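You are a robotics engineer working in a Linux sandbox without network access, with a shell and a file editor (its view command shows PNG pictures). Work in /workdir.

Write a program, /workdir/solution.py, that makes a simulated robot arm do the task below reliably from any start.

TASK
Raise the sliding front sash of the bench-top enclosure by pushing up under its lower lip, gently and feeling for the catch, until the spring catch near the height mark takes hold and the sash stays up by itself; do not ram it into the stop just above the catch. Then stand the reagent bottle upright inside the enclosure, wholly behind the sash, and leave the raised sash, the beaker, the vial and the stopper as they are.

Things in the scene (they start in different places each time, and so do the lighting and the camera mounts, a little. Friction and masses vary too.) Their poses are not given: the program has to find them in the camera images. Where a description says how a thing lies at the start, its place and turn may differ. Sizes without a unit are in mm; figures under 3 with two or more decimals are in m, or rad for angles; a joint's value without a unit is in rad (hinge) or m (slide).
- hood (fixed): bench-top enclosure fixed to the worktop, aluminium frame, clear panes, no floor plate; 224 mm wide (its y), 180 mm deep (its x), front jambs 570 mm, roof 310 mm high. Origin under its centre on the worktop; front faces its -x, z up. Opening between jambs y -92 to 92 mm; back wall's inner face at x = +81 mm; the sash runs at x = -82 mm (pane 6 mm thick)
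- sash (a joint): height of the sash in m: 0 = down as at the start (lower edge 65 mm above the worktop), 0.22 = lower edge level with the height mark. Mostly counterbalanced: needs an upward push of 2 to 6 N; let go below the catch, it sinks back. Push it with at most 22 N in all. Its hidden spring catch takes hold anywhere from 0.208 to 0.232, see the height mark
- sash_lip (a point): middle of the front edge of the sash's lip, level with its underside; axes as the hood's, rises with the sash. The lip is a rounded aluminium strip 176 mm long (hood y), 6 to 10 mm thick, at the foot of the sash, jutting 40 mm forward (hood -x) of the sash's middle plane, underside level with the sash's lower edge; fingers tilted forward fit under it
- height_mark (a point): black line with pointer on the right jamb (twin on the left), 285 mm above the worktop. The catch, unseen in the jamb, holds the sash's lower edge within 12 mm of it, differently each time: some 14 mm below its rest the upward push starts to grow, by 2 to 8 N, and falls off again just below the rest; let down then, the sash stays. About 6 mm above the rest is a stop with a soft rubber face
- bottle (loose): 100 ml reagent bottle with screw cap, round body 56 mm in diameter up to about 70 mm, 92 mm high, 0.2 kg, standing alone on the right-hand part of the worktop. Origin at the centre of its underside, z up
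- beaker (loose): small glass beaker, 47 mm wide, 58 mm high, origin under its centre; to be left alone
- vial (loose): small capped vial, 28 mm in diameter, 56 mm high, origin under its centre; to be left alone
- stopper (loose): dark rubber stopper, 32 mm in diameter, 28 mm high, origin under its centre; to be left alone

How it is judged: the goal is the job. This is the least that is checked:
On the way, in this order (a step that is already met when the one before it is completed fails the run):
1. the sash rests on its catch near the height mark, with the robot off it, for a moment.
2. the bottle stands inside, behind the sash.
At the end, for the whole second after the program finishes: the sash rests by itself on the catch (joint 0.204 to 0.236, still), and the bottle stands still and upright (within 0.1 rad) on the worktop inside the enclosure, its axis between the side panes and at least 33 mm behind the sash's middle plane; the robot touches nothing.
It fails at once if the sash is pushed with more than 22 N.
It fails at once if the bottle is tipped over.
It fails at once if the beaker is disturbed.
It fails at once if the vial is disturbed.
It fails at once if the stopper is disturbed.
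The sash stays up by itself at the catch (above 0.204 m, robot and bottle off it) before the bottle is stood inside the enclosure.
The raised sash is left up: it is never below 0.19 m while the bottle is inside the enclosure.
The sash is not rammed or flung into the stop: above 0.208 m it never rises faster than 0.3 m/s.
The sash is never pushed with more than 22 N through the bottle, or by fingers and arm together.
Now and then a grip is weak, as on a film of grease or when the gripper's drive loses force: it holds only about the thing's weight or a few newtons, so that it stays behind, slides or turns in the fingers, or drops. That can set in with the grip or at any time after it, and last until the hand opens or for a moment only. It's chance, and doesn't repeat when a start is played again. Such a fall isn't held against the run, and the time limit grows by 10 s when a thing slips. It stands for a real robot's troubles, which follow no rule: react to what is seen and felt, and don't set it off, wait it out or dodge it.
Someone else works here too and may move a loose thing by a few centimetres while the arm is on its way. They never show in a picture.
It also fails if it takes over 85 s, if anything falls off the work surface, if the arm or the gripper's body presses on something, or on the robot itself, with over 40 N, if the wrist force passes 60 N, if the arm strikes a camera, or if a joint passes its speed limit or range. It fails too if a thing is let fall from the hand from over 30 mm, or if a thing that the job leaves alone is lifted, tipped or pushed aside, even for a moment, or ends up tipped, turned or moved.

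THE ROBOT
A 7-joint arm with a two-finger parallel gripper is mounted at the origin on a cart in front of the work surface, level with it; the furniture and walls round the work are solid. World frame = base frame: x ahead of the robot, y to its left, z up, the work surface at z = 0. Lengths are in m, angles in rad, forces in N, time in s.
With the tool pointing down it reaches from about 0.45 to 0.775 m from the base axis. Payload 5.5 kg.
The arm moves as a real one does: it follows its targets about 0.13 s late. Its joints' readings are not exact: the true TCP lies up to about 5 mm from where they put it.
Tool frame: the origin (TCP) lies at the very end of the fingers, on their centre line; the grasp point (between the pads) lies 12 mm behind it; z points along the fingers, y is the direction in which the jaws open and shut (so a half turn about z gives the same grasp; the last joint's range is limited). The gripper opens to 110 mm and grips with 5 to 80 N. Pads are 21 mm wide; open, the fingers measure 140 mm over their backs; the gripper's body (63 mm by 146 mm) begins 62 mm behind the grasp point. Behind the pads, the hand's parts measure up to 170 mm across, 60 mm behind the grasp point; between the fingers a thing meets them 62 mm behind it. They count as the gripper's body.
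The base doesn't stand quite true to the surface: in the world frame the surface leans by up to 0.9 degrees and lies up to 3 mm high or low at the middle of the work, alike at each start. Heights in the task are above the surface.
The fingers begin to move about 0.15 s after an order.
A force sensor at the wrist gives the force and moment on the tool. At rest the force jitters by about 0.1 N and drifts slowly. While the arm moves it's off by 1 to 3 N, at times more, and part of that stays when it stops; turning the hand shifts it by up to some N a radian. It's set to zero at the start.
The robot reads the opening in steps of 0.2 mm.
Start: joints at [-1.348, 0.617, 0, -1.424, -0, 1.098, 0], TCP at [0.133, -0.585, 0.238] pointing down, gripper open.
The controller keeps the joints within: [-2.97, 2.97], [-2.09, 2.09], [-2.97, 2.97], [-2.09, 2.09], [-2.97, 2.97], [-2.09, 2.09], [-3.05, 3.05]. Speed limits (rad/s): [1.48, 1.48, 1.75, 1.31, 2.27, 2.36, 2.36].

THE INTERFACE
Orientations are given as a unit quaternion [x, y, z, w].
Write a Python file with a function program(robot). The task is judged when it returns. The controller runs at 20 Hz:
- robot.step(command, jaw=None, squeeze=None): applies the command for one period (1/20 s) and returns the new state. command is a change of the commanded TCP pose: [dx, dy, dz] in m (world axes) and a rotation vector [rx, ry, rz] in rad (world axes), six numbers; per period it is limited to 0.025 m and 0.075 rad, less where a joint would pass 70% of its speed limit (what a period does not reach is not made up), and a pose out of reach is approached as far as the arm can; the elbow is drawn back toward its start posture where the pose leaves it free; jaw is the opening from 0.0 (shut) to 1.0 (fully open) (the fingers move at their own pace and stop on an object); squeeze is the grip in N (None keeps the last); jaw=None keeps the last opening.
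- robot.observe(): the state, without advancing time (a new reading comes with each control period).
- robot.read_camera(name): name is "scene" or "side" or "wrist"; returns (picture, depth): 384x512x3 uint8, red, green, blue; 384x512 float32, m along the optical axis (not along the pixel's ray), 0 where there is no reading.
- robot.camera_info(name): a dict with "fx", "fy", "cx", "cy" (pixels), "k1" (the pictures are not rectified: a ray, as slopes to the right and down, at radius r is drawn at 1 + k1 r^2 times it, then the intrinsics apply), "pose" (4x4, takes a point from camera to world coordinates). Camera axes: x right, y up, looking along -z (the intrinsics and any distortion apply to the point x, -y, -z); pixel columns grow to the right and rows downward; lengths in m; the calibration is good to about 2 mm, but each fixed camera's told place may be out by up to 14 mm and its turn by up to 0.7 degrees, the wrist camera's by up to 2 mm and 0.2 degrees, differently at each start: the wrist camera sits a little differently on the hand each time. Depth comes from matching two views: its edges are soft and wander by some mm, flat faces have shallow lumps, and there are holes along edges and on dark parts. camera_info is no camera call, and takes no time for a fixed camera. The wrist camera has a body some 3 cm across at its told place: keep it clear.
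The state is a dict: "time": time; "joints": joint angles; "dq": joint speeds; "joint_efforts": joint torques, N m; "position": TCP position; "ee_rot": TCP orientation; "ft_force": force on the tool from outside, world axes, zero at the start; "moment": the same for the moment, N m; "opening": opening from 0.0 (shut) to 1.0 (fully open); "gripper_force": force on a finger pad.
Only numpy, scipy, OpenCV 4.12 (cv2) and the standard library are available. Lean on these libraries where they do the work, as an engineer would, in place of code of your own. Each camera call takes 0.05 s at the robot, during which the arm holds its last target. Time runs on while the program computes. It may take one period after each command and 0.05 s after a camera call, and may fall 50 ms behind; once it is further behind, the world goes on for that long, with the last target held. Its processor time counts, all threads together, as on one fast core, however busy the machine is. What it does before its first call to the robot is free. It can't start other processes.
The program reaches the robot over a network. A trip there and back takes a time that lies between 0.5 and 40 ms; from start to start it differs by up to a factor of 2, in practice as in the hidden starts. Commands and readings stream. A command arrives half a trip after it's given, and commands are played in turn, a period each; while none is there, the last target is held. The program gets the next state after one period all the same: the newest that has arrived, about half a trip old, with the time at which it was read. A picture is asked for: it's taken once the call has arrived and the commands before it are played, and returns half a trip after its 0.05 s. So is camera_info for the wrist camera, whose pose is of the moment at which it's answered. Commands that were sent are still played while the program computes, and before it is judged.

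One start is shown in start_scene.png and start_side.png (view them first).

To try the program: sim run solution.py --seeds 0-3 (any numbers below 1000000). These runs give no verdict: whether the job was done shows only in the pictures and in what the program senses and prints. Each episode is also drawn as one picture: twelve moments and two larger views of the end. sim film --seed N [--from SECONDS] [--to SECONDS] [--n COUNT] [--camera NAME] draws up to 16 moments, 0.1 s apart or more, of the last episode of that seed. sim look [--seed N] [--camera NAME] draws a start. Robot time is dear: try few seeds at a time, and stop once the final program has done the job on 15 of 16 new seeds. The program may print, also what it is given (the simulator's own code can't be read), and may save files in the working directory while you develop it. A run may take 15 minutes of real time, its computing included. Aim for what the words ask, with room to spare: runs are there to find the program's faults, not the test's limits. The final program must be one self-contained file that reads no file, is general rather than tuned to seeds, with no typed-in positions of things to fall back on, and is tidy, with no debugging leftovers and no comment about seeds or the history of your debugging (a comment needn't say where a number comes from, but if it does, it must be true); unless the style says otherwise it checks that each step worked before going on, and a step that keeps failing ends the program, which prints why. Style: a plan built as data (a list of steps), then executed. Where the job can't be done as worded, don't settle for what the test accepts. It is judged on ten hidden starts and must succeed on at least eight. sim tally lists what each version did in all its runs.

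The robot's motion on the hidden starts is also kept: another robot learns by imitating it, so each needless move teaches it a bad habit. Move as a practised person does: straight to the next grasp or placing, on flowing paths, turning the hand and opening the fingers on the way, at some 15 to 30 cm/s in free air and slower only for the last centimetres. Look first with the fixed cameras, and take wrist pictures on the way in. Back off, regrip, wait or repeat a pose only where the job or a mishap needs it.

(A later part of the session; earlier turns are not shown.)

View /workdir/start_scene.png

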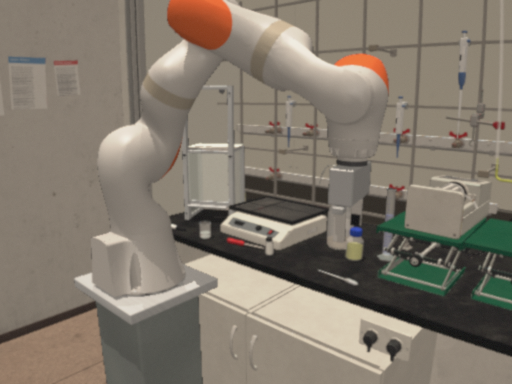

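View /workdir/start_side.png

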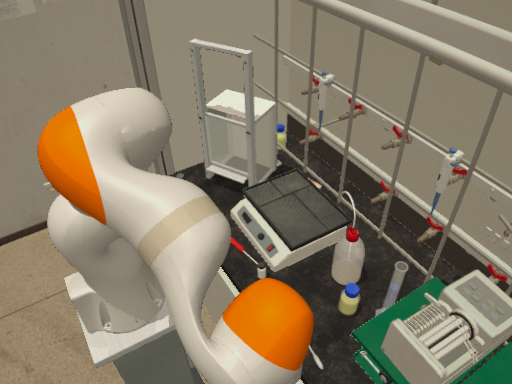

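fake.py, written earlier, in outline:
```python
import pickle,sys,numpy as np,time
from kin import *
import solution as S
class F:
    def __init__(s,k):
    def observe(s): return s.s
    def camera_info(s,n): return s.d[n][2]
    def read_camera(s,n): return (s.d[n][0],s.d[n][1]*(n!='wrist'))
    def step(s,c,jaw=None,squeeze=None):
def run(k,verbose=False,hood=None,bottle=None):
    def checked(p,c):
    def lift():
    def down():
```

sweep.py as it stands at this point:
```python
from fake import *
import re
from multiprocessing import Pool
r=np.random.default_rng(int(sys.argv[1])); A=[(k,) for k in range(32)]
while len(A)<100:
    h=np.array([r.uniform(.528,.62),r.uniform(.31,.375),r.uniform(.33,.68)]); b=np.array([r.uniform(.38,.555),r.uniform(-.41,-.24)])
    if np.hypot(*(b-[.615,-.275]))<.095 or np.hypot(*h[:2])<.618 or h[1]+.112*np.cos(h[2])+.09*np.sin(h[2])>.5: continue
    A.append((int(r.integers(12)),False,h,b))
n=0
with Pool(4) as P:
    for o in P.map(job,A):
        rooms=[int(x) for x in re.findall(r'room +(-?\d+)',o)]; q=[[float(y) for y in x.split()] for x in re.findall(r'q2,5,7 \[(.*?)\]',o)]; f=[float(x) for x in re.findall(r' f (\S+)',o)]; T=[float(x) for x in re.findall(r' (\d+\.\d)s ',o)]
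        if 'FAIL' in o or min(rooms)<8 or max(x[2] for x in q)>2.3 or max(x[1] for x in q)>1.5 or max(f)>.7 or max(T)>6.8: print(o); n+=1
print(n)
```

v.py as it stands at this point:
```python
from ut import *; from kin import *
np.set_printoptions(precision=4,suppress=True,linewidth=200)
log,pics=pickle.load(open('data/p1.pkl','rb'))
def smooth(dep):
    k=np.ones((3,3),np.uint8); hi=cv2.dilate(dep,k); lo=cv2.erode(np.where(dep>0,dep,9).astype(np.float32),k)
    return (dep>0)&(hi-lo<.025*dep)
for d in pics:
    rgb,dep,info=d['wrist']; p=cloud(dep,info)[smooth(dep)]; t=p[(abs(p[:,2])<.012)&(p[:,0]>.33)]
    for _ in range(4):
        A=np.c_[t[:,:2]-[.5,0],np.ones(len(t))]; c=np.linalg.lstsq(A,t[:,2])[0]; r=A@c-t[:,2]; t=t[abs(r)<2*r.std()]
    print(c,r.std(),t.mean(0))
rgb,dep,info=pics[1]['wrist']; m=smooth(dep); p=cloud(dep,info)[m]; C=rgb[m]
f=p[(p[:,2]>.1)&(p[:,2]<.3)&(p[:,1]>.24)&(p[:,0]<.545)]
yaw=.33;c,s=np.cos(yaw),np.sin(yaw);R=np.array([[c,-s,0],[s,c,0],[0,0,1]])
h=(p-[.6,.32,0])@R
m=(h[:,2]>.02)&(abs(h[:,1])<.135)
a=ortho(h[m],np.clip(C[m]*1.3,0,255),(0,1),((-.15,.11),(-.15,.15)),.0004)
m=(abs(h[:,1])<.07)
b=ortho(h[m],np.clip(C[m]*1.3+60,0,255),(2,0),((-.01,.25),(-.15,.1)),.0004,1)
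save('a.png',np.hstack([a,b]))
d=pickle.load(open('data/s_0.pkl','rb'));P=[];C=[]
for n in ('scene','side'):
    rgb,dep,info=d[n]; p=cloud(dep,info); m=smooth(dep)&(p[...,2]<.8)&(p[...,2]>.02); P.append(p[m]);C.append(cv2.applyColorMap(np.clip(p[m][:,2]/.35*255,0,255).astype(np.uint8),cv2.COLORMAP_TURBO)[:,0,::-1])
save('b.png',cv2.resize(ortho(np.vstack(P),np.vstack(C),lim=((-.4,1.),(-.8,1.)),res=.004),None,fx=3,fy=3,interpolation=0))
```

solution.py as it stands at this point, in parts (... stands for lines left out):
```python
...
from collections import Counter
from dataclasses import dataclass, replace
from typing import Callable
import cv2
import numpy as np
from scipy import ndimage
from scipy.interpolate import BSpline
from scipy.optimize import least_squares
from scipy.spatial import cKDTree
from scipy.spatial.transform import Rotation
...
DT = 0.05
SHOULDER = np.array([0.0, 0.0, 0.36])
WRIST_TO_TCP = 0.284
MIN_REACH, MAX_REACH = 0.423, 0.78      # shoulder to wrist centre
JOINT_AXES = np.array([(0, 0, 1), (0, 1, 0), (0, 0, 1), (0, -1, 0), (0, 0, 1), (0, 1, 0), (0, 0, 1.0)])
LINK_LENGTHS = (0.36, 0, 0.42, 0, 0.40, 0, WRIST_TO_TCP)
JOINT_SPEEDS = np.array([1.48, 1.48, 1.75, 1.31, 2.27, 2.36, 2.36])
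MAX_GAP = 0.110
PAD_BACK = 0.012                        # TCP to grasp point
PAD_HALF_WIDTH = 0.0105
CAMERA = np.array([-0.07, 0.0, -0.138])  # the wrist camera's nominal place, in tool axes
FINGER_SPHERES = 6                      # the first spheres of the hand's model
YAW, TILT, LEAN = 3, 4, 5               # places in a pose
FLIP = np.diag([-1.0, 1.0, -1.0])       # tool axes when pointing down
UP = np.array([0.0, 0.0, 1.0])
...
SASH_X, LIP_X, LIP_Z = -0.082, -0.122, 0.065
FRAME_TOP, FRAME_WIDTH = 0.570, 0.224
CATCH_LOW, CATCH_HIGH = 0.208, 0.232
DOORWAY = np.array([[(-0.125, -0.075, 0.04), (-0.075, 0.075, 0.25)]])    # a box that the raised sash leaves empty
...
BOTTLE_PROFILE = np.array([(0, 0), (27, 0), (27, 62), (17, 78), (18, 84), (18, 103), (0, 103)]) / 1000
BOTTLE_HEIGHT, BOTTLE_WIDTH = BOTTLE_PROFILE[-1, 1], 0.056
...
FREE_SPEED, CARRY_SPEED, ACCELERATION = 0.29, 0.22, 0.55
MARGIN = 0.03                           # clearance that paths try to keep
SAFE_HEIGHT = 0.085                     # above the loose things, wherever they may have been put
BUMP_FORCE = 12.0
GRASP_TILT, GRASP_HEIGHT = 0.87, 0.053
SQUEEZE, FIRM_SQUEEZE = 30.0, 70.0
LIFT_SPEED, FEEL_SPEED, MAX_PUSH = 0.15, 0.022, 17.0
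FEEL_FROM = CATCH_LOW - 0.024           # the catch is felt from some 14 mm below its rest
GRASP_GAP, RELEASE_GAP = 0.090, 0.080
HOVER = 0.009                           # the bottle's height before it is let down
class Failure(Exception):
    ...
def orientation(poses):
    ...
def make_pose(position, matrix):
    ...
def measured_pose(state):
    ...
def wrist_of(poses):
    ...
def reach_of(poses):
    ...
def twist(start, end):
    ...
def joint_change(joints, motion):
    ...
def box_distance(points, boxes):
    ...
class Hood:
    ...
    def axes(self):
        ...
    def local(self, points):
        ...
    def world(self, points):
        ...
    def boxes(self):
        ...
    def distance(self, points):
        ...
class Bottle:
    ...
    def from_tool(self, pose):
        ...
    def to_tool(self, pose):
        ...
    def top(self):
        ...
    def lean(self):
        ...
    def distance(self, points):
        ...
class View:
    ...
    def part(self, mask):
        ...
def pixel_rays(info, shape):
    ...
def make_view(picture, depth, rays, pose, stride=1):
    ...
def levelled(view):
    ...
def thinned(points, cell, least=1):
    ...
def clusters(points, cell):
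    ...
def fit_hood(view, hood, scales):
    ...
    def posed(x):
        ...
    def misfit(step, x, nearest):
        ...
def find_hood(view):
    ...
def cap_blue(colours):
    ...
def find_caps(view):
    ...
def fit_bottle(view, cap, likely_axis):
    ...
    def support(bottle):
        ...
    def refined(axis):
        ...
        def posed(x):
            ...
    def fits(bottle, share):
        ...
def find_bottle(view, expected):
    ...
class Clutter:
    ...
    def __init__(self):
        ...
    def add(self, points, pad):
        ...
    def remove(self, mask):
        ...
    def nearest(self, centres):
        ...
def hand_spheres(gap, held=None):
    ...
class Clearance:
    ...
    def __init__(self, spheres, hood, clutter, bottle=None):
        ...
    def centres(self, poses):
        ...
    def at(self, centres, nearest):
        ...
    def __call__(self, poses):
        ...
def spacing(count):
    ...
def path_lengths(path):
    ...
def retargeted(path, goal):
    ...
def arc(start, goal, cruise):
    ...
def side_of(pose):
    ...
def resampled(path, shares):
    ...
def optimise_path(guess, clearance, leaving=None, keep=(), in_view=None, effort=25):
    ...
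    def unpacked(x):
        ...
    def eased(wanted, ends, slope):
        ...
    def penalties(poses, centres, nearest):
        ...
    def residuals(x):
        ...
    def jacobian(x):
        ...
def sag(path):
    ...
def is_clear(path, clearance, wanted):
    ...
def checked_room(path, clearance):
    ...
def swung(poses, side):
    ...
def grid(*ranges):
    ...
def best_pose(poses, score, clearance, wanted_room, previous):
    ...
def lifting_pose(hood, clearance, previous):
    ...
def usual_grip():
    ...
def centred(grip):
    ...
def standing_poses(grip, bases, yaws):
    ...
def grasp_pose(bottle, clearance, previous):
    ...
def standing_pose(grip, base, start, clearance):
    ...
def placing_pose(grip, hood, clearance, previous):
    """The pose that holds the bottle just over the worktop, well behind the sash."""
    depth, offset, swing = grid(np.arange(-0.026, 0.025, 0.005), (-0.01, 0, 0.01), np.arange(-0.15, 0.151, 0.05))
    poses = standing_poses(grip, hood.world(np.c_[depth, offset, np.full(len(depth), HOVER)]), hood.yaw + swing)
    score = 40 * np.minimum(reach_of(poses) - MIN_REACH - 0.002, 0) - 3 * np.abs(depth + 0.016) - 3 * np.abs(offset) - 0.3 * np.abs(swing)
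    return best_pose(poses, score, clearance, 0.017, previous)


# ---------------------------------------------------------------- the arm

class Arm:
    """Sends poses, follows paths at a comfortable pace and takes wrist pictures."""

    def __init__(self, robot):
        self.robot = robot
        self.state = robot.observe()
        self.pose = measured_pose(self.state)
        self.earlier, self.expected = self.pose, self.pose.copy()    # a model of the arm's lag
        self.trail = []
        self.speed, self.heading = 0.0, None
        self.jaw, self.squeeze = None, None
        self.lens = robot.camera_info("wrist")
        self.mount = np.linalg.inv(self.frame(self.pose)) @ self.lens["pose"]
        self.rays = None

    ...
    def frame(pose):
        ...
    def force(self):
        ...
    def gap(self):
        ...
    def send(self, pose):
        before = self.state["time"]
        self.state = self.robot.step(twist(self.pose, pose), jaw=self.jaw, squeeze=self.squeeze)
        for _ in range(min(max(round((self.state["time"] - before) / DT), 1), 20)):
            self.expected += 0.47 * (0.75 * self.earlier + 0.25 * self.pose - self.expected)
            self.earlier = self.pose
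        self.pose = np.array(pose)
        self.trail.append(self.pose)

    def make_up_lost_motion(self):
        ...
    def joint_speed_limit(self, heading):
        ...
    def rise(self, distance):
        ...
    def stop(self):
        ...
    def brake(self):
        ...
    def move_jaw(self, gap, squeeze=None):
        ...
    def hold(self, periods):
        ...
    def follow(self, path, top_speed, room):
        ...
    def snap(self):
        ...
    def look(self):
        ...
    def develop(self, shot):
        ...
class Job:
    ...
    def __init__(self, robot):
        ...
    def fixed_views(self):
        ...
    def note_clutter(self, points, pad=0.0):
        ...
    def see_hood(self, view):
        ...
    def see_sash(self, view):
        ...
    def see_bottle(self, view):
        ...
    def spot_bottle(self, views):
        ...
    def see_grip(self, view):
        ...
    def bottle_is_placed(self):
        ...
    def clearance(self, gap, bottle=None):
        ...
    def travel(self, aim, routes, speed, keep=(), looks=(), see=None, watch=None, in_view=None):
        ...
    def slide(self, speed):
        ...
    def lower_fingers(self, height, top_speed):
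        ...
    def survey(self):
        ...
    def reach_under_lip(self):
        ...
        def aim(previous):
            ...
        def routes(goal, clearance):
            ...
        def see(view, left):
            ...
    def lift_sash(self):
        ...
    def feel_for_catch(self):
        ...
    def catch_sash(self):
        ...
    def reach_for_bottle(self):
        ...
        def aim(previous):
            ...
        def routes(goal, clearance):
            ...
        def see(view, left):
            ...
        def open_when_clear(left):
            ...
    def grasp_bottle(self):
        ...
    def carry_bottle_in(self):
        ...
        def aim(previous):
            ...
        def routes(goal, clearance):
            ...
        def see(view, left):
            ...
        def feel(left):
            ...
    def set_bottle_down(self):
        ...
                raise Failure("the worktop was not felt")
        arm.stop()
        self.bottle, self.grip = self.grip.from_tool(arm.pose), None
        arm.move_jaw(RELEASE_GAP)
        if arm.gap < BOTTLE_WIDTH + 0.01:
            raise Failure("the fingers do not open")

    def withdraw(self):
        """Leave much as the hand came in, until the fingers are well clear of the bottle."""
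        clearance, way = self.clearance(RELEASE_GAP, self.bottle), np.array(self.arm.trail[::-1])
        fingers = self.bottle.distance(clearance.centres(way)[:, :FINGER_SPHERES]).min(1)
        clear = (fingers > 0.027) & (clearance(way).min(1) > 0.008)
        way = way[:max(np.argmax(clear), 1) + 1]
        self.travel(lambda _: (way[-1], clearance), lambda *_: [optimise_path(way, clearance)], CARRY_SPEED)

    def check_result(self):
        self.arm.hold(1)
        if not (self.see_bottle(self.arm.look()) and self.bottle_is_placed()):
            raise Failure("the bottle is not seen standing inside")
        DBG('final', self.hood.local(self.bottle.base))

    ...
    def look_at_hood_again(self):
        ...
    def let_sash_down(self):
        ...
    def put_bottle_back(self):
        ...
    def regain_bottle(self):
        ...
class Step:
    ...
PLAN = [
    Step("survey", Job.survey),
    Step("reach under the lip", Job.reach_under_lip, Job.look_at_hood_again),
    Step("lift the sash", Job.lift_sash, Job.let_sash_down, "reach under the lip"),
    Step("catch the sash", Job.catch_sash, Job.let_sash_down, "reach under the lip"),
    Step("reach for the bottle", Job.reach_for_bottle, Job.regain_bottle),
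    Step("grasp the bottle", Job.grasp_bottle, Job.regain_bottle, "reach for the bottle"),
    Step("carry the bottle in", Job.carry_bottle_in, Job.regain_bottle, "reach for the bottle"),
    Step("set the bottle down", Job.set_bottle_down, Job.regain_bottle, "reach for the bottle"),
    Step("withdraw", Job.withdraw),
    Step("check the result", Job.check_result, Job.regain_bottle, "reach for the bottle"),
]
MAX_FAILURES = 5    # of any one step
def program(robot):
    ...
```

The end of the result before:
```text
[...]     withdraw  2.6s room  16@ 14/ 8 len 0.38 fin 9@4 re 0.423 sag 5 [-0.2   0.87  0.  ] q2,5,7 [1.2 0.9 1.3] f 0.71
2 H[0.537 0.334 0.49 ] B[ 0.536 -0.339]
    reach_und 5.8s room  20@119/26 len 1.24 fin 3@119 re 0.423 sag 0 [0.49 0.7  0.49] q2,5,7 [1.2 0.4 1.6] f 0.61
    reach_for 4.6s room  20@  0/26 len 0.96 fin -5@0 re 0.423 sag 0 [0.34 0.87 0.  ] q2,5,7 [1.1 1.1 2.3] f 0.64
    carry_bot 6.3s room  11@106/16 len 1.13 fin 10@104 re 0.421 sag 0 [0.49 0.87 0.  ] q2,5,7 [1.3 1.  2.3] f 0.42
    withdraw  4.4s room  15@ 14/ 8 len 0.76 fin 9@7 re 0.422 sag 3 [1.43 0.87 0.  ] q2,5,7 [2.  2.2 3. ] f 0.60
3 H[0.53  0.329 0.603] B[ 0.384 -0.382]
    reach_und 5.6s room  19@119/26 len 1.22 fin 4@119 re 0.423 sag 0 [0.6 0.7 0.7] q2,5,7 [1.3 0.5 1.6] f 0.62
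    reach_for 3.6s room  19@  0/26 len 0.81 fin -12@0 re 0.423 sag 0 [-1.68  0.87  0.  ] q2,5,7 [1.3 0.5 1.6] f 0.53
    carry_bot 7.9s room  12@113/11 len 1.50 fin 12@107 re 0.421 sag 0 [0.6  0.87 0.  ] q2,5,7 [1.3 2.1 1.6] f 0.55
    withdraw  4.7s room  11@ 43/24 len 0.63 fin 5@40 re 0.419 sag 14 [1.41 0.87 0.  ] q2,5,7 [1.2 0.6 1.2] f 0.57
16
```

```bash
cd /workdir && export OMP_NUM_THREADS=1; cat > t5.py <<'E'
from fake import *
import fake
OW=S.Job.withdraw
def w(self):
    cl, way = self.clearance(S.RELEASE_GAP, self.bottle), np.array(self.arm.trail[::-1])[:70:3]
    print(np.c_[self.hood.local(way[:,:3]),way[:,3]-self.hood.yaw,self.bottle.distance(cl.centres(way)[:, :6]).min(1),cl(way).min(1),cl(way).argmin(1)])
    OO=S.checked_room
    def c(p,cc): print(np.c_[self.hood.local(p[:,:3]),p[:,3:]-[self.hood.yaw,0,0],S.reach_of(p),cc(p).min(1),cc(p).argmin(1)][::8]); return OO(p,cc)
    S.checked_room=c; OW(self)
w.__name__='withdraw'
S.Job.withdraw=w
print(run(0,False,np.array([0.536,0.324,0.475]),np.array([.461,-.26])))
print(run(3,False,np.array([0.555,0.316,0.589]),np.array([.494,-.307])))
E
python3 t5.py
```

```text
[[-0.002  0.     0.044  0.     0.021  0.01   0.   ]
 [-0.002  0.     0.054  0.004  0.02   0.009  0.   ]
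 [-0.002  0.001  0.055  0.016  0.019  0.008  0.   ]
 [-0.003  0.005  0.055  0.056  0.016  0.005  0.   ]
 [-0.004  0.011  0.056  0.127  0.01  -0.001  0.   ]
 [-0.008  0.018  0.056  0.208  0.004 -0.007  0.   ]
 [-0.012  0.024  0.057  0.281 -0.002 -0.013  0.   ]
 [-0.017  0.03   0.057  0.349 -0.007 -0.018  0.   ]
 [-0.022  0.034  0.057  0.417 -0.012 -0.023  0.   ]
 [-0.029  0.039  0.058  0.484 -0.017 -0.028  0.   ]
 [-0.036  0.043  0.058  0.547 -0.017 -0.028  0.   ]
 [-0.043  0.045  0.059  0.606 -0.012 -0.023  0.   ]
 [-0.051  0.048  0.06   0.661 -0.007 -0.018  0.   ]
 [-0.059  0.049  0.061  0.715 -0.001 -0.012  0.   ]
 [-0.067  0.051  0.062  0.768  0.006 -0.005  0.   ]
 [-0.077  0.052  0.063  0.824  0.013  0.002  0.   ]
 [-0.087  0.052  0.065  0.885  0.022  0.01  16.   ]
 [-0.101  0.052  0.067  0.956  0.033  0.012 16.   ]
 [-0.118  0.051  0.071  1.046  0.048  0.016 16.   ]
 [-0.14   0.049  0.077  1.154  0.068  0.023 16.   ]
 [-0.165  0.042  0.087  1.264  0.091  0.032 15.   ]
 [-0.183  0.031  0.103  1.342  0.11   0.037 15.   ]
 [-0.188  0.015  0.12   1.354  0.117  0.039 14.   ]
 [-0.185 -0.007  0.139  1.31   0.122  0.033  8.   ]]
[[-0.002  0.     0.044  0.     0.87   0.     0.429  0.01   0.   ]
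 [ 0.012 -0.     0.073 -0.001  0.972 -0.001  0.424  0.017  9.   ]
 [ 0.026  0.001  0.099  0.002  1.067 -0.001  0.423  0.017 18.   ]
 [ 0.029 -0.001  0.092  0.007  1.06   0.011  0.428  0.017 15.   ]
 [-0.006 -0.002  0.068  0.028  0.847  0.049  0.422  0.01   3.   ]
 [-0.089 -0.001  0.055  0.104  0.438  0.089  0.42   0.007 24.   ]
 [-0.174  0.     0.068  0.302  0.113  0.01   0.422  0.017 24.   ]
 [-0.22   0.002  0.099  0.598  0.061 -0.19   0.421  0.027 26.   ]
 [-0.229  0.01   0.115  0.838  0.225 -0.317  0.425  0.025 25.   ]
 [-0.212  0.024  0.109  0.964  0.474 -0.316  0.423  0.03  24.   ]
 [-0.19   0.039  0.102  1.017  0.661 -0.266  0.424  0.03  24.   ]
 [-0.169  0.051  0.098  1.028  0.765 -0.205  0.423  0.029 24.   ]
 [-0.148  0.058  0.091  1.018  0.826 -0.145  0.422  0.029 24.   ]
 [-0.127  0.059  0.082  0.993  0.856 -0.089  0.423  0.022 16.   ]
 [-0.108  0.056  0.073  0.961  0.867 -0.038  0.423  0.015 16.   ]]
0 H[0.536 0.324 0.475] B[ 0.461 -0.26 ]
    reach_und 5.8s room  21@119/ 7 len 1.23 fin 4@119 re 0.422 sag 0 [0.48 0.75 0.56] q2,5,7 [1.3 0.4 1.7] f 0.60
    reach_for 5.1s room  20@119/21 len 0.88 fin -9@0 re 0.423 sag 0 [0.44 0.87 0.  ] q2,5,7 [1.2 0.5 1.8] f 0.61
    carry_bot 6.4s room   7@101/16 len 1.07 fin 9@101 re 0.422 sag 0 [0.48 0.87 0.  ] q2,5,7 [1.3 0.4 1.9] f 0.37
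    withdraw  5.7s room   7@ 39/24 len 0.86 fin 10@0 re 0.418 sag 11 [1.41 0.87 0.  ] q2,5,7 [1.2 0.9 2.3] f 0.53
[[-0.007 -0.     0.044  0.     0.021  0.01   3.   ]
 [-0.007 -0.     0.054 -0.004  0.02   0.009  3.   ]
 [-0.008 -0.001  0.055 -0.015  0.019  0.008  3.   ]
 [-0.01  -0.005  0.055 -0.053  0.016  0.005  3.   ]
 [-0.014 -0.01   0.056 -0.122  0.011 -0.     3.   ]
 [-0.018 -0.017  0.057 -0.204  0.003 -0.008  3.   ]
 [-0.023 -0.024  0.057 -0.279 -0.002 -0.013  3.   ]
 [-0.028 -0.029  0.057 -0.352 -0.007 -0.018  3.   ]
 [-0.036 -0.035  0.058 -0.436 -0.012 -0.023  3.   ]
 [-0.045 -0.04   0.059 -0.53  -0.012 -0.023  3.   ]
 [-0.054 -0.044  0.062 -0.61  -0.006 -0.017  3.   ]
 [-0.064 -0.046  0.065 -0.685  0.002 -0.009  3.   ]
 [-0.076 -0.048  0.07  -0.762  0.012  0.001  3.   ]
 [-0.089 -0.05   0.076 -0.85   0.025  0.014  3.   ]
 [-0.107 -0.051  0.084 -0.95   0.04   0.018 19.   ]
 [-0.126 -0.052  0.094 -1.06   0.058  0.023 19.   ]
 [-0.147 -0.054  0.106 -1.17   0.077  0.029 19.   ]
 [-0.167 -0.06   0.12  -1.28   0.099  0.037 19.   ]
 [-0.185 -0.075  0.136 -1.385  0.126  0.031 13.   ]
 [-0.201 -0.099  0.147 -1.48   0.154  0.025 13.   ]
 [-0.217 -0.127  0.153 -1.573  0.18   0.026 25.   ]
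 [-0.232 -0.156  0.156 -1.653  0.207  0.026 25.   ]
 [-0.246 -0.186  0.161 -1.719  0.236  0.029 25.   ]
 [-0.26  -0.215  0.168 -1.772  0.267  0.035 25.   ]]
[[-0.007 -0.     0.044  0.     0.87   0.     0.436  0.01   3.   ]
 [-0.032  0.006  0.046  0.027  0.772 -0.055  0.426  0.008  0.   ]
 [-0.062  0.015  0.049  0.057  0.651 -0.125  0.423  0.018  0.   ]
 [-0.091  0.019  0.054  0.058  0.533 -0.191  0.423  0.018  3.   ]
 [-0.115  0.013  0.062  0.009  0.421 -0.221  0.423  0.024 24.   ]
 [-0.134 -0.005  0.071 -0.107  0.315 -0.19   0.423  0.026 23.   ]
 [-0.147 -0.021  0.075 -0.288  0.246 -0.11   0.423  0.025 23.   ]
 [-0.155 -0.029  0.075 -0.505  0.245 -0.006  0.423  0.023 23.   ]
 [-0.16  -0.029  0.076 -0.695  0.334  0.09   0.423  0.022 24.   ]
 [-0.16  -0.029  0.08  -0.828  0.484  0.145  0.423  0.023 24.   ]
 [-0.153 -0.035  0.084 -0.906  0.628  0.143  0.423  0.027 24.   ]
 [-0.141 -0.044  0.086 -0.942  0.732  0.109  0.422  0.028 13.   ]
 [-0.127 -0.05   0.086 -0.948  0.792  0.079  0.425  0.024 19.   ]
 [-0.114 -0.052  0.083 -0.932  0.827  0.051  0.426  0.019 19.   ]
 [-0.102 -0.051  0.08  -0.904  0.853  0.021  0.424  0.017 19.   ]]
3 H[0.555 0.316 0.589] B[ 0.494 -0.307]
    reach_und 5.5s room  21@119/ 7 len 1.19 fin 4@119 re 0.423 sag 0 [0.59 0.72 0.7 ] q2,5,7 [1.4 0.3 1.4] f 0.61
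    reach_for 3.5s room  15@119/19 len 0.77 fin -12@0 re 0.423 sag 0 [-1.66  0.87  0.  ] q2,5,7 [1.3 0.4 1.7] f 0.56
    carry_bot 5.4s room  11@109/ 8 len 0.97 fin 11@100 re 0.422 sag 0 [0.59 0.87 0.  ] q2,5,7 [1.3 0.5 1.9] f 0.40
    withdraw  3.8s room  16@119/19 len 0.62 fin 7@6 re 0.422 sag 7 [-0.29  0.87  0.  ] q2,5,7 [1.6 2.  3. ] f 0.67
```

```bash
cd /workdir && python3 - <<'E'
s=open('base.py').read()
s=s.replace('''# ---------------------------------------------------------------- the arm
''','''def leaving_pose(start, clearance):
    """The pose with the fingers drawn back from a released bottle, tilted down as far as the reach needs."""
    back, rise, untilt, swing = grid((0.06, 0.07, 0.08), (0.01, 0.025, 0.04), np.arange(0, 0.5, 0.04), np.arange(-0.2, 0.21, 0.1))
    poses = start + np.c_[-back * np.cos(start[YAW]), -back * np.sin(start[YAW]), rise, swing, -untilt, 0 * back]
    score = 60 * np.minimum(reach_of(poses) - MIN_REACH - 0.003, 0) + 6 * back + rise - 0.3 * untilt - 0.6 * np.abs(swing)
    return best_pose(poses, score, clearance, 0.017, None)


# ---------------------------------------------------------------- the arm
''')
open('base.py','w').write(s)
s=open('job.py').read()
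a=s.index('    def withdraw(self):'); b=s.index('    def check_result')
s=s[:a]+'''    def withdraw(self):
        start, clearance = self.arm.pose, self.clearance(RELEASE_GAP, self.bottle)
        goal = leaving_pose(start, clearance)
        line = np.linspace(start, goal, 40)
        self.travel(lambda _: (goal, clearance), lambda *_: [line], CARRY_SPEED)

'''+s[b:]
open('job.py','w').write(s)
s=open('base.py').read()
s=s.replace("        self.trail = []\n","").replace("        self.trail.append(self.pose)\n","")
open('base.py','w').write(s)
E
grep -n trail base.py job.py; cat base.py job.py > solution.py; export OMP_NUM_THREADS=1; python3 fake.py | grep -E "H\[|withd|FAIL"; python3 sweep.py 1;  python3 -c "
import pickle,numpy as np,solution as S
d=pickle.load(open('data/s_0.pkl','rb'));i=d['wrist'][2];print(i);print((np.linalg.inv(S.Arm.frame(S.measured_pose(d['state'])))@i['pose']).round(3))"
```

```text
0 H[0.591 0.33  0.351] B[ 0.43  -0.289]
    withdraw  0.9s room  17@  8/12 len 0.08 fin 10@2 re 0.432 sag 17 [0.35 0.63 0.  ] q2,5,7 [1.2 0.6 1.2] f 0.58
1 H[0.615 0.331 0.383] B[ 0.469 -0.266]
    withdraw  0.9s room  17@ 18/11 len 0.09 fin 10@2 re 0.426 sag 27 [0.38 0.75 0.  ] q2,5,7 [1.1 0.6 0.8] f 0.37
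2 H[0.577 0.323 0.537] B[ 0.521 -0.361]
    withdraw  1.0s room  17@  8/11 len 0.10 fin 10@2 re 0.428 sag 17 [0.54 0.55 0.  ] q2,5,7 [1.1 0.8 0.9] f 0.50
3 H[0.6   0.358 0.676] B[ 0.506 -0.325]
    withdraw  0.9s room  17@ 10/11 len 0.09 fin 10@2 re 0.428 sag 27 [0.68 0.75 0.  ] q2,5,7 [1.  0.6 0.7] f 0.35
4 H[0.603 0.34  0.379] B[ 0.451 -0.314]
    withdraw  0.9s room  17@  2/ 9 len 0.09 fin 10@2 re 0.428 sag 26 [0.38 0.71 0.  ] q2,5,7 [1.2 0.4 1. ] f 0.45
5 H[0.607 0.358 0.452] B[ 0.422 -0.275]
    withdraw  0.9s room  17@  3/12 len 0.09 fin 10@2 re 0.431 sag 27 [0.45 0.75 0.  ] q2,5,7 [1.2 0.5 1.1] f 0.41
6 H[0.554 0.324 0.461] B[ 0.461 -0.387]
    withdraw  1.1s room  10@ 39/24 len 0.12 fin 10@2 re 0.426 sag 17 [0.46 0.47 0.  ] q2,5,7 [1.2 0.9 1.1] f 0.62
7 H[0.596 0.374 0.428] B[ 0.506 -0.325]
    withdraw  0.9s room  17@  4/14 len 0.09 fin 10@2 re 0.432 sag 27 [0.43 0.75 0.  ] q2,5,7 [1.1 0.6 0.8] f 0.36
8 H[0.586 0.352 0.613] B[ 0.418 -0.311]
    withdraw  0.9s room  17@  4/ 8 len 0.08 fin 10@2 re 0.427 sag 17 [0.61 0.67 0.  ] q2,5,7 [1.1 0.7 0.9] f 0.43
9 H[0.61  0.343 0.621] B[ 0.394 -0.263]
    withdraw  0.9s room  17@  4/11 len 0.09 fin 10@2 re 0.428 sag 27 [0.62 0.75 0.  ] q2,5,7 [1.2 0.7 1. ] f 0.40
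10 H[0.587 0.35  0.399] B[ 0.401 -0.299]
    withdraw  0.9s room  17@  9/ 9 len 0.09 fin 10@2 re 0.428 sag 27 [0.4  0.67 0.  ] q2,5,7 [1.2 0.5 1.2] f 0.53
11 H[0.532 0.338 0.355] B[ 0.526 -0.364]
    withdraw  1.2s room  12@ 22/12 len 0.12 fin 9@2 re 0.425 sag 17 [0.16 0.51 0.  ] q2,5,7 [0.9 0.7 0.1] f 0.42
11 H[0.532 0.338 0.355] B[ 0.526 -0.364]
    reach_und 5.8s room  23@119/26 len 1.28 fin 3@119 re 0.423 sag 0 [0.36 0.67 0.28] q2,5,7 [1.1 0.8 2. ] f 0.60
    reach_for 4.5s room  20@119/21 len 0.90 fin 2@0 re 0.423 sag 0 [0.29 0.87 0.  ] q2,5,7 [1.1 1.1 2.3] f 0.62
    carry_bot 6.3s room  14@113/ 8 len 1.25 fin 19@104 re 0.422 sag 0 [0.36 0.87 0.  ] q2,5,7 [1.1 1.9 2.3] f 0.60
    withdraw  1.2s room  12@ 22/12 len 0.12 fin 9@2 re 0.425 sag 17 [0.16 0.51 0.  ] q2,5,7 [0.9 0.7 0.1] f 0.42
14 H[0.562 0.374 0.419] B[ 0.429 -0.25 ]
    reach_und 4.9s room  28@119/ 7 len 1.10 fin 3@119 re 0.423 sag 0 [0.42 0.64 0.07] q2,5,7 [1.  0.5 0.9] f 0.61
    reach_for 4.1s room  20@119/21 len 0.83 fin 6@0 re 0.423 sag 0 [0.57 0.87 0.  ] q2,5,7 [1.1 0.8 2.4] f 0.61
    carry_bot 5.2s room  14@114/11 len 1.01 fin 18@105 re 0.422 sag 0 [0.42 0.87 0.  ] q2,5,7 [1.3 0.8 2.4] f 0.48
    withdraw  0.9s room  17@  9/12 len 0.08 fin 10@2 re 0.431 sag 17 [0.42 0.63 0.  ] q2,5,7 [1.2 0.9 1. ] f 0.47
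21 H[0.529 0.322 0.367] B[ 0.491 -0.38 ]
    reach_und 5.9s room  19@ 79/25 len 1.27 fin 4@119 re 0.423 sag 0 [0.37 0.75 0.42] q2,5,7 [1.2 0.8 2. ] f 0.60
    reach_for 4.4s room  12@ 46/25 len 0.90 fin -4@0 re 0.422 sag 0 [-1.31  0.87  0.  ] q2,5,7 [1.3 0.7 1.7] f 0.55
    carry_bot 5.8s room  11@ 52/25 len 1.06 fin 15@105 re 0.422 sag 0 [0.37 0.87 0.  ] q2,5,7 [1.3 0.3 1.9] f 0.44
    withdraw  1.2s room   6@ 39/24 len 0.11 fin 9@2 re 0.424 sag 7 [0.17 0.55 0.  ] q2,5,7 [1.2 0.4 1.2] f 0.39
22 H[0.535 0.323 0.572] B[ 0.414 -0.302]
    reach_und 5.6s room  21@119/ 7 len 1.22 fin 4@119 re 0.423 sag 0 [0.57 0.72 0.7 ] q2,5,7 [1.3 0.5 1.7] f 0.60
    reach_for 3.5s room  20@119/19 len 0.79 fin -12@0 re 0.423 sag 0 [-1.68  0.87  0.  ] q2,5,7 [1.3 0.5 1.7] f 0.51
    carry_bot 5.7s room   8@100/19 len 0.98 fin 10@99 re 0.422 sag 0 [0.57 0.87 0.  ] q2,5,7 [1.3 0.4 2. ] f 0.38
    FAIL withdraw there is no clear path in reach ['room  -1@ 39/24 len 0.12 fin 9@2 re 0.422 sag 7']
6 H[0.567 0.317 0.552] B[ 0.447 -0.287]
    reach_und 5.5s room  21@119/ 7 len 1.19 fin 4@119 re 0.423 sag 0 [0.55 0.75 0.63] q2,5,7 [1.4 0.3 1.4] f 0.61
    reach_for 3.7s room   5@  0/22 len 0.81 fin -11@0 re 0.423 sag 0 [-1.82  0.87  0.  ] q2,5,7 [1.3 0.3 1.7] f 0.59
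    carry_bot 4.8s room  13@113/ 8 len 0.90 fin 14@103 re 0.422 sag 0 [0.55 0.87 0.  ] q2,5,7 [1.3 0.5 1.9] f 0.40
    withdraw  1.1s room  17@ 13/ 8 len 0.11 fin 10@2 re 0.426 sag 17 [0.55 0.51 0.  ] q2,5,7 [1.2 1.  1.1] f 0.54
1 H[0.535 0.327 0.597] B[ 0.502 -0.388]
    reach_und 5.6s room  19@ 85/11 len 1.20 fin 4@119 re 0.423 sag 0 [0.6 0.7 0.7] q2,5,7 [1.3 0.5 1.6] f 0.61
    reach_for 3.6s room  19@119/11 len 0.81 fin -12@0 re 0.423 sag 0 [-1.06  0.87  0.  ] q2,5,7 [1.2 0.5 1.3] f 0.54
    carry_bot 6.4s room   8@101/19 len 1.11 fin 10@101 re 0.422 sag 0 [0.6  0.87 0.  ] q2,5,7 [1.2 0.4 1.8] f 0.50
    withdraw  1.4s room   3@ 39/24 len 0.13 fin 9@2 re 0.421 sag 7 [0.8  0.47 0.  ] q2,5,7 [1.1 1.2 0.9] f 0.46
6 H[0.53  0.342 0.67 ] B[ 0.43  -0.283]
    reach_und 5.6s room  14@119/26 len 1.22 fin 3@119 re 0.423 sag 0 [0.67 0.64 0.7 ] q2,5,7 [1.3 0.3 1.4] f 0.62
    reach_for 3.6s room  14@  0/26 len 0.82 fin -10@0 re 0.423 sag 0 [-1.88  0.87  0.  ] q2,5,7 [1.3 0.4 1.8] f 0.42
    carry_bot 7.5s room  13@114/11 len 1.45 fin 14@106 re 0.422 sag 0 [0.67 0.87 0.  ] q2,5,7 [1.3 1.9 1.8] f 0.58
    withdraw  1.2s room   8@ 39/24 len 0.13 fin 9@2 re 0.422 sag 7 [0.87 0.47 0.  ] q2,5,7 [0.9 0.2 0.2] f 0.32
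6 H[0.541 0.357 0.427] B[ 0.403 -0.402]
    reach_und 5.8s room  22@ 87/11 len 1.26 fin 3@119 re 0.423 sag 0 [0.43 0.67 0.28] q2,5,7 [1.1 0.6 1.8] f 0.60
    reach_for 3.8s room  20@ 19/11 len 0.90 fin 2@0 re 0.423 sag 0 [-1.68  0.87  0.  ] q2,5,7 [1.3 0.5 1.5] f 0.51
    carry_bot 5.4s room   7@  1/27 len 1.05 fin 21@105 re 0.422 sag 0 [0.43 0.87 0.  ] q2,5,7 [1.3 0.4 1.8] f 0.37
    withdraw  1.1s room  17@  4/12 len 0.11 fin 10@2 re 0.429 sag 17 [0.43 0.51 0.  ] q2,5,7 [1.2 0.7 1.2] f 0.61
3 H[0.544 0.322 0.518] B[ 0.459 -0.247]
    reach_und 5.4s room  22@119/ 7 len 1.24 fin 4@119 re 0.423 sag 0 [0.52 0.78 0.63] q2,5,7 [1.2 1.2 2.2] f 0.59
    reach_for 4.8s room  20@119/21 len 0.90 fin -12@0 re 0.423 sag 0 [0.41 0.87 0.  ] q2,5,7 [1.2 0.9 2.3] f 0.60
    carry_bot 5.4s room  11@112/11 len 0.98 fin 11@104 re 0.422 sag 0 [0.52 0.87 0.  ] q2,5,7 [1.3 0.7 2.3] f 0.43
    withdraw  1.4s room   1@ 39/24 len 0.13 fin 10@2 re 0.421 sag 17 [0.52 0.43 0.  ] q2,5,7 [1.2 1.1 1.1] f 0.70
1 H[0.531 0.338 0.57 ] B[ 0.407 -0.344]
    reach_und 5.8s room  20@119/ 7 len 1.22 fin 4@119 re 0.423 sag 0 [0.57 0.72 0.63] q2,5,7 [1.3 0.4 1.5] f 0.61
    reach_for 3.7s room  20@119/21 len 0.85 fin -10@0 re 0.423 sag 0 [-1.65  0.87  0.  ] q2,5,7 [1.3 0.4 1.6] f 0.56
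    carry_bot 5.6s room  11@111/ 8 len 1.01 fin 11@103 re 0.422 sag 0 [0.57 0.87 0.  ] q2,5,7 [1.3 0.4 2. ] f 0.39
    withdraw  1.4s room   3@ 39/24 len 0.13 fin 9@2 re 0.422 sag 7 [0.77 0.47 0.  ] q2,5,7 [1.2 1.2 1. ] f 0.42
0 H[0.536 0.324 0.475] B[ 0.461 -0.26 ]
    reach_und 5.8s room  21@119/ 7 len 1.23 fin 4@119 re 0.423 sag 0 [0.48 0.75 0.56] q2,5,7 [1.3 0.4 1.6] f 0.61
    reach_for 5.1s room  20@119/21 len 0.89 fin -9@0 re 0.423 sag 0 [0.44 0.87 0.  ] q2,5,7 [1.2 0.6 1.9] f 0.61
    carry_bot 6.4s room   7@101/16 len 1.07 fin 9@102 re 0.422 sag 0 [0.48 0.87 0.  ] q2,5,7 [1.3 0.4 1.9] f 0.36
    withdraw  1.4s room   3@ 39/24 len 0.13 fin 9@2 re 0.421 sag 7 [0.28 0.47 0.  ] q2,5,7 [1.1 1.3 1. ] f 0.42
6 H[0.557 0.311 0.619] B[ 0.391 -0.394]
    reach_und 5.4s room  14@119/26 len 1.18 fin 3@119 re 0.423 sag 0 [0.62 0.64 0.7 ] q2,5,7 [1.3 0.3 1.3] f 0.61
    reach_for 3.7s room   9@  4/11 len 0.85 fin -10@0 re 0.423 sag 0 [-1.69  0.87  0.  ] q2,5,7 [1.3 0.4 1.5] f 0.50
    carry_bot 6.1s room   7@  1/27 len 1.08 fin 10@102 re 0.422 sag 0 [0.62 0.87 0.  ] q2,5,7 [1.3 0.5 1.9] f 0.37
    withdraw  1.1s room  10@ 39/24 len 0.12 fin 10@2 re 0.424 sag 17 [0.62 0.47 0.  ] q2,5,7 [1.1 1.2 1. ] f 0.58
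6 H[0.539 0.317 0.493] B[ 0.396 -0.303]
    reach_und 5.6s room  18@119/26 len 1.23 fin 3@119 re 0.423 sag 0 [0.49 0.7  0.56] q2,5,7 [1.2 0.7 1.8] f 0.60
    reach_for 3.5s room  18@  0/26 len 0.81 fin -7@0 re 0.423 sag 0 [-1.75  0.87  0.  ] q2,5,7 [1.3 0.6 1.8] f 0.55
    carry_bot 5.4s room  11@112/ 8 len 0.95 fin 12@103 re 0.422 sag 0 [0.49 0.87 0.  ] q2,5,7 [1.3 0.5 2. ] f 0.42
    FAIL withdraw there is no clear path in reach ['room  -4@119/24 len 0.35 fin 9@25 re 0.422 sag 24']
3 H[0.578 0.324 0.603] B[ 0.429 -0.255]
    reach_und 4.7s room  14@119/14 len 1.12 fin 5@119 re 0.423 sag 0 [ 0.6   0.53 -0.14] q2,5,7 [0.9 0.2 0.8] f 0.59
    FAIL reach_for_bottle there is no clear path in reach ['room  -2@115/17 len 0.73 fin 5@0 re 0.423 sag 0']
6 H[0.567 0.318 0.668] B[ 0.501 -0.268]
    reach_und 4.8s room  10@119/14 len 1.11 fin 5@119 re 0.422 sag 0 [ 0.67  0.5  -0.21] q2,5,7 [0.9 0.2 0.9] f 0.50
    reach_for 3.1s room   6@  0/ 8 len 0.66 fin 5@0 re 0.423 sag 0 [0.41 0.87 0.  ] q2,5,7 [1.3 0.2 1.6] f 0.55
    carry_bot 4.5s room  14@113/11 len 0.86 fin 22@102 re 0.423 sag 0 [0.67 0.87 0.  ] q2,5,7 [1.3 0.3 1.6] f 0.41
    withdraw  1.1s room  17@  4/12 len 0.11 fin 10@2 re 0.431 sag 17 [0.67 0.51 0.  ] q2,5,7 [1.2 0.6 1.1] f 0.58
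6 H[0.543 0.328 0.477] B[ 0.463 -0.274]
    reach_und 5.8s room  20@119/26 len 1.23 fin 3@119 re 0.423 sag 0 [0.48 0.7  0.49] q2,5,7 [1.2 0.4 1.5] f 0.61
    reach_for 4.5s room  20@  0/26 len 0.89 fin -5@0 re 0.423 sag 0 [0.42 0.87 0.  ] q2,5,7 [1.1 1.1 2.5] f 0.62
    carry_bot 5.9s room  11@112/11 len 1.05 fin 10@105 re 0.421 sag 0 [0.48 0.87 0.  ] q2,5,7 [1.4 1.  2.5] f 0.41
    withdraw  1.2s room   9@ 39/24 len 0.12 fin 9@2 re 0.422 sag 7 [0.38 0.47 0.  ] q2,5,7 [1.2 1.2 1.1] f 0.51
3 H[0.53  0.329 0.603] B[ 0.384 -0.382]
    reach_und 5.6s room  19@119/26 len 1.22 fin 4@119 re 0.423 sag 0 [0.6 0.7 0.7] q2,5,7 [1.3 0.5 1.6] f 0.62
    reach_for 3.6s room  19@  0/26 len 0.81 fin -12@0 re 0.423 sag 0 [-1.68  0.87  0.  ] q2,5,7 [1.3 0.5 1.6] f 0.53
    carry_bot 7.9s room  12@113/11 len 1.50 fin 12@107 re 0.421 sag 0 [0.6  0.87 0.  ] q2,5,7 [1.3 2.1 1.6] f 0.55
    FAIL withdraw there is no clear path in reach ['room  -2@ 39/24 len 0.13 fin 9@2 re 0.423 sag 7']
17
{'fx': 309.0572619642156, 'fy': 309.0572619642156, 'cx': 259.6827588037589, 'cy': 190.7392884386216, 'k1': -0.025401806144655634, 'pose': array([[-0.97503701,  0.21371867,  0.06022597,  0.15407312],
       [-0.22203892, -0.93694599, -0.26987206, -0.65245401],
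       [-0.00124822, -0.27650775,  0.96101088,  0.37570435],
       [ 0.        ,  0.        ,  0.        ,  1.        ]])}
[[-0.001 -0.961 -0.278 -0.071]
 [-1.     0.001 -0.001  0.006]
 [ 0.001  0.278 -0.961 -0.138]
 [ 0.     0.     0.     1.   ]]
```

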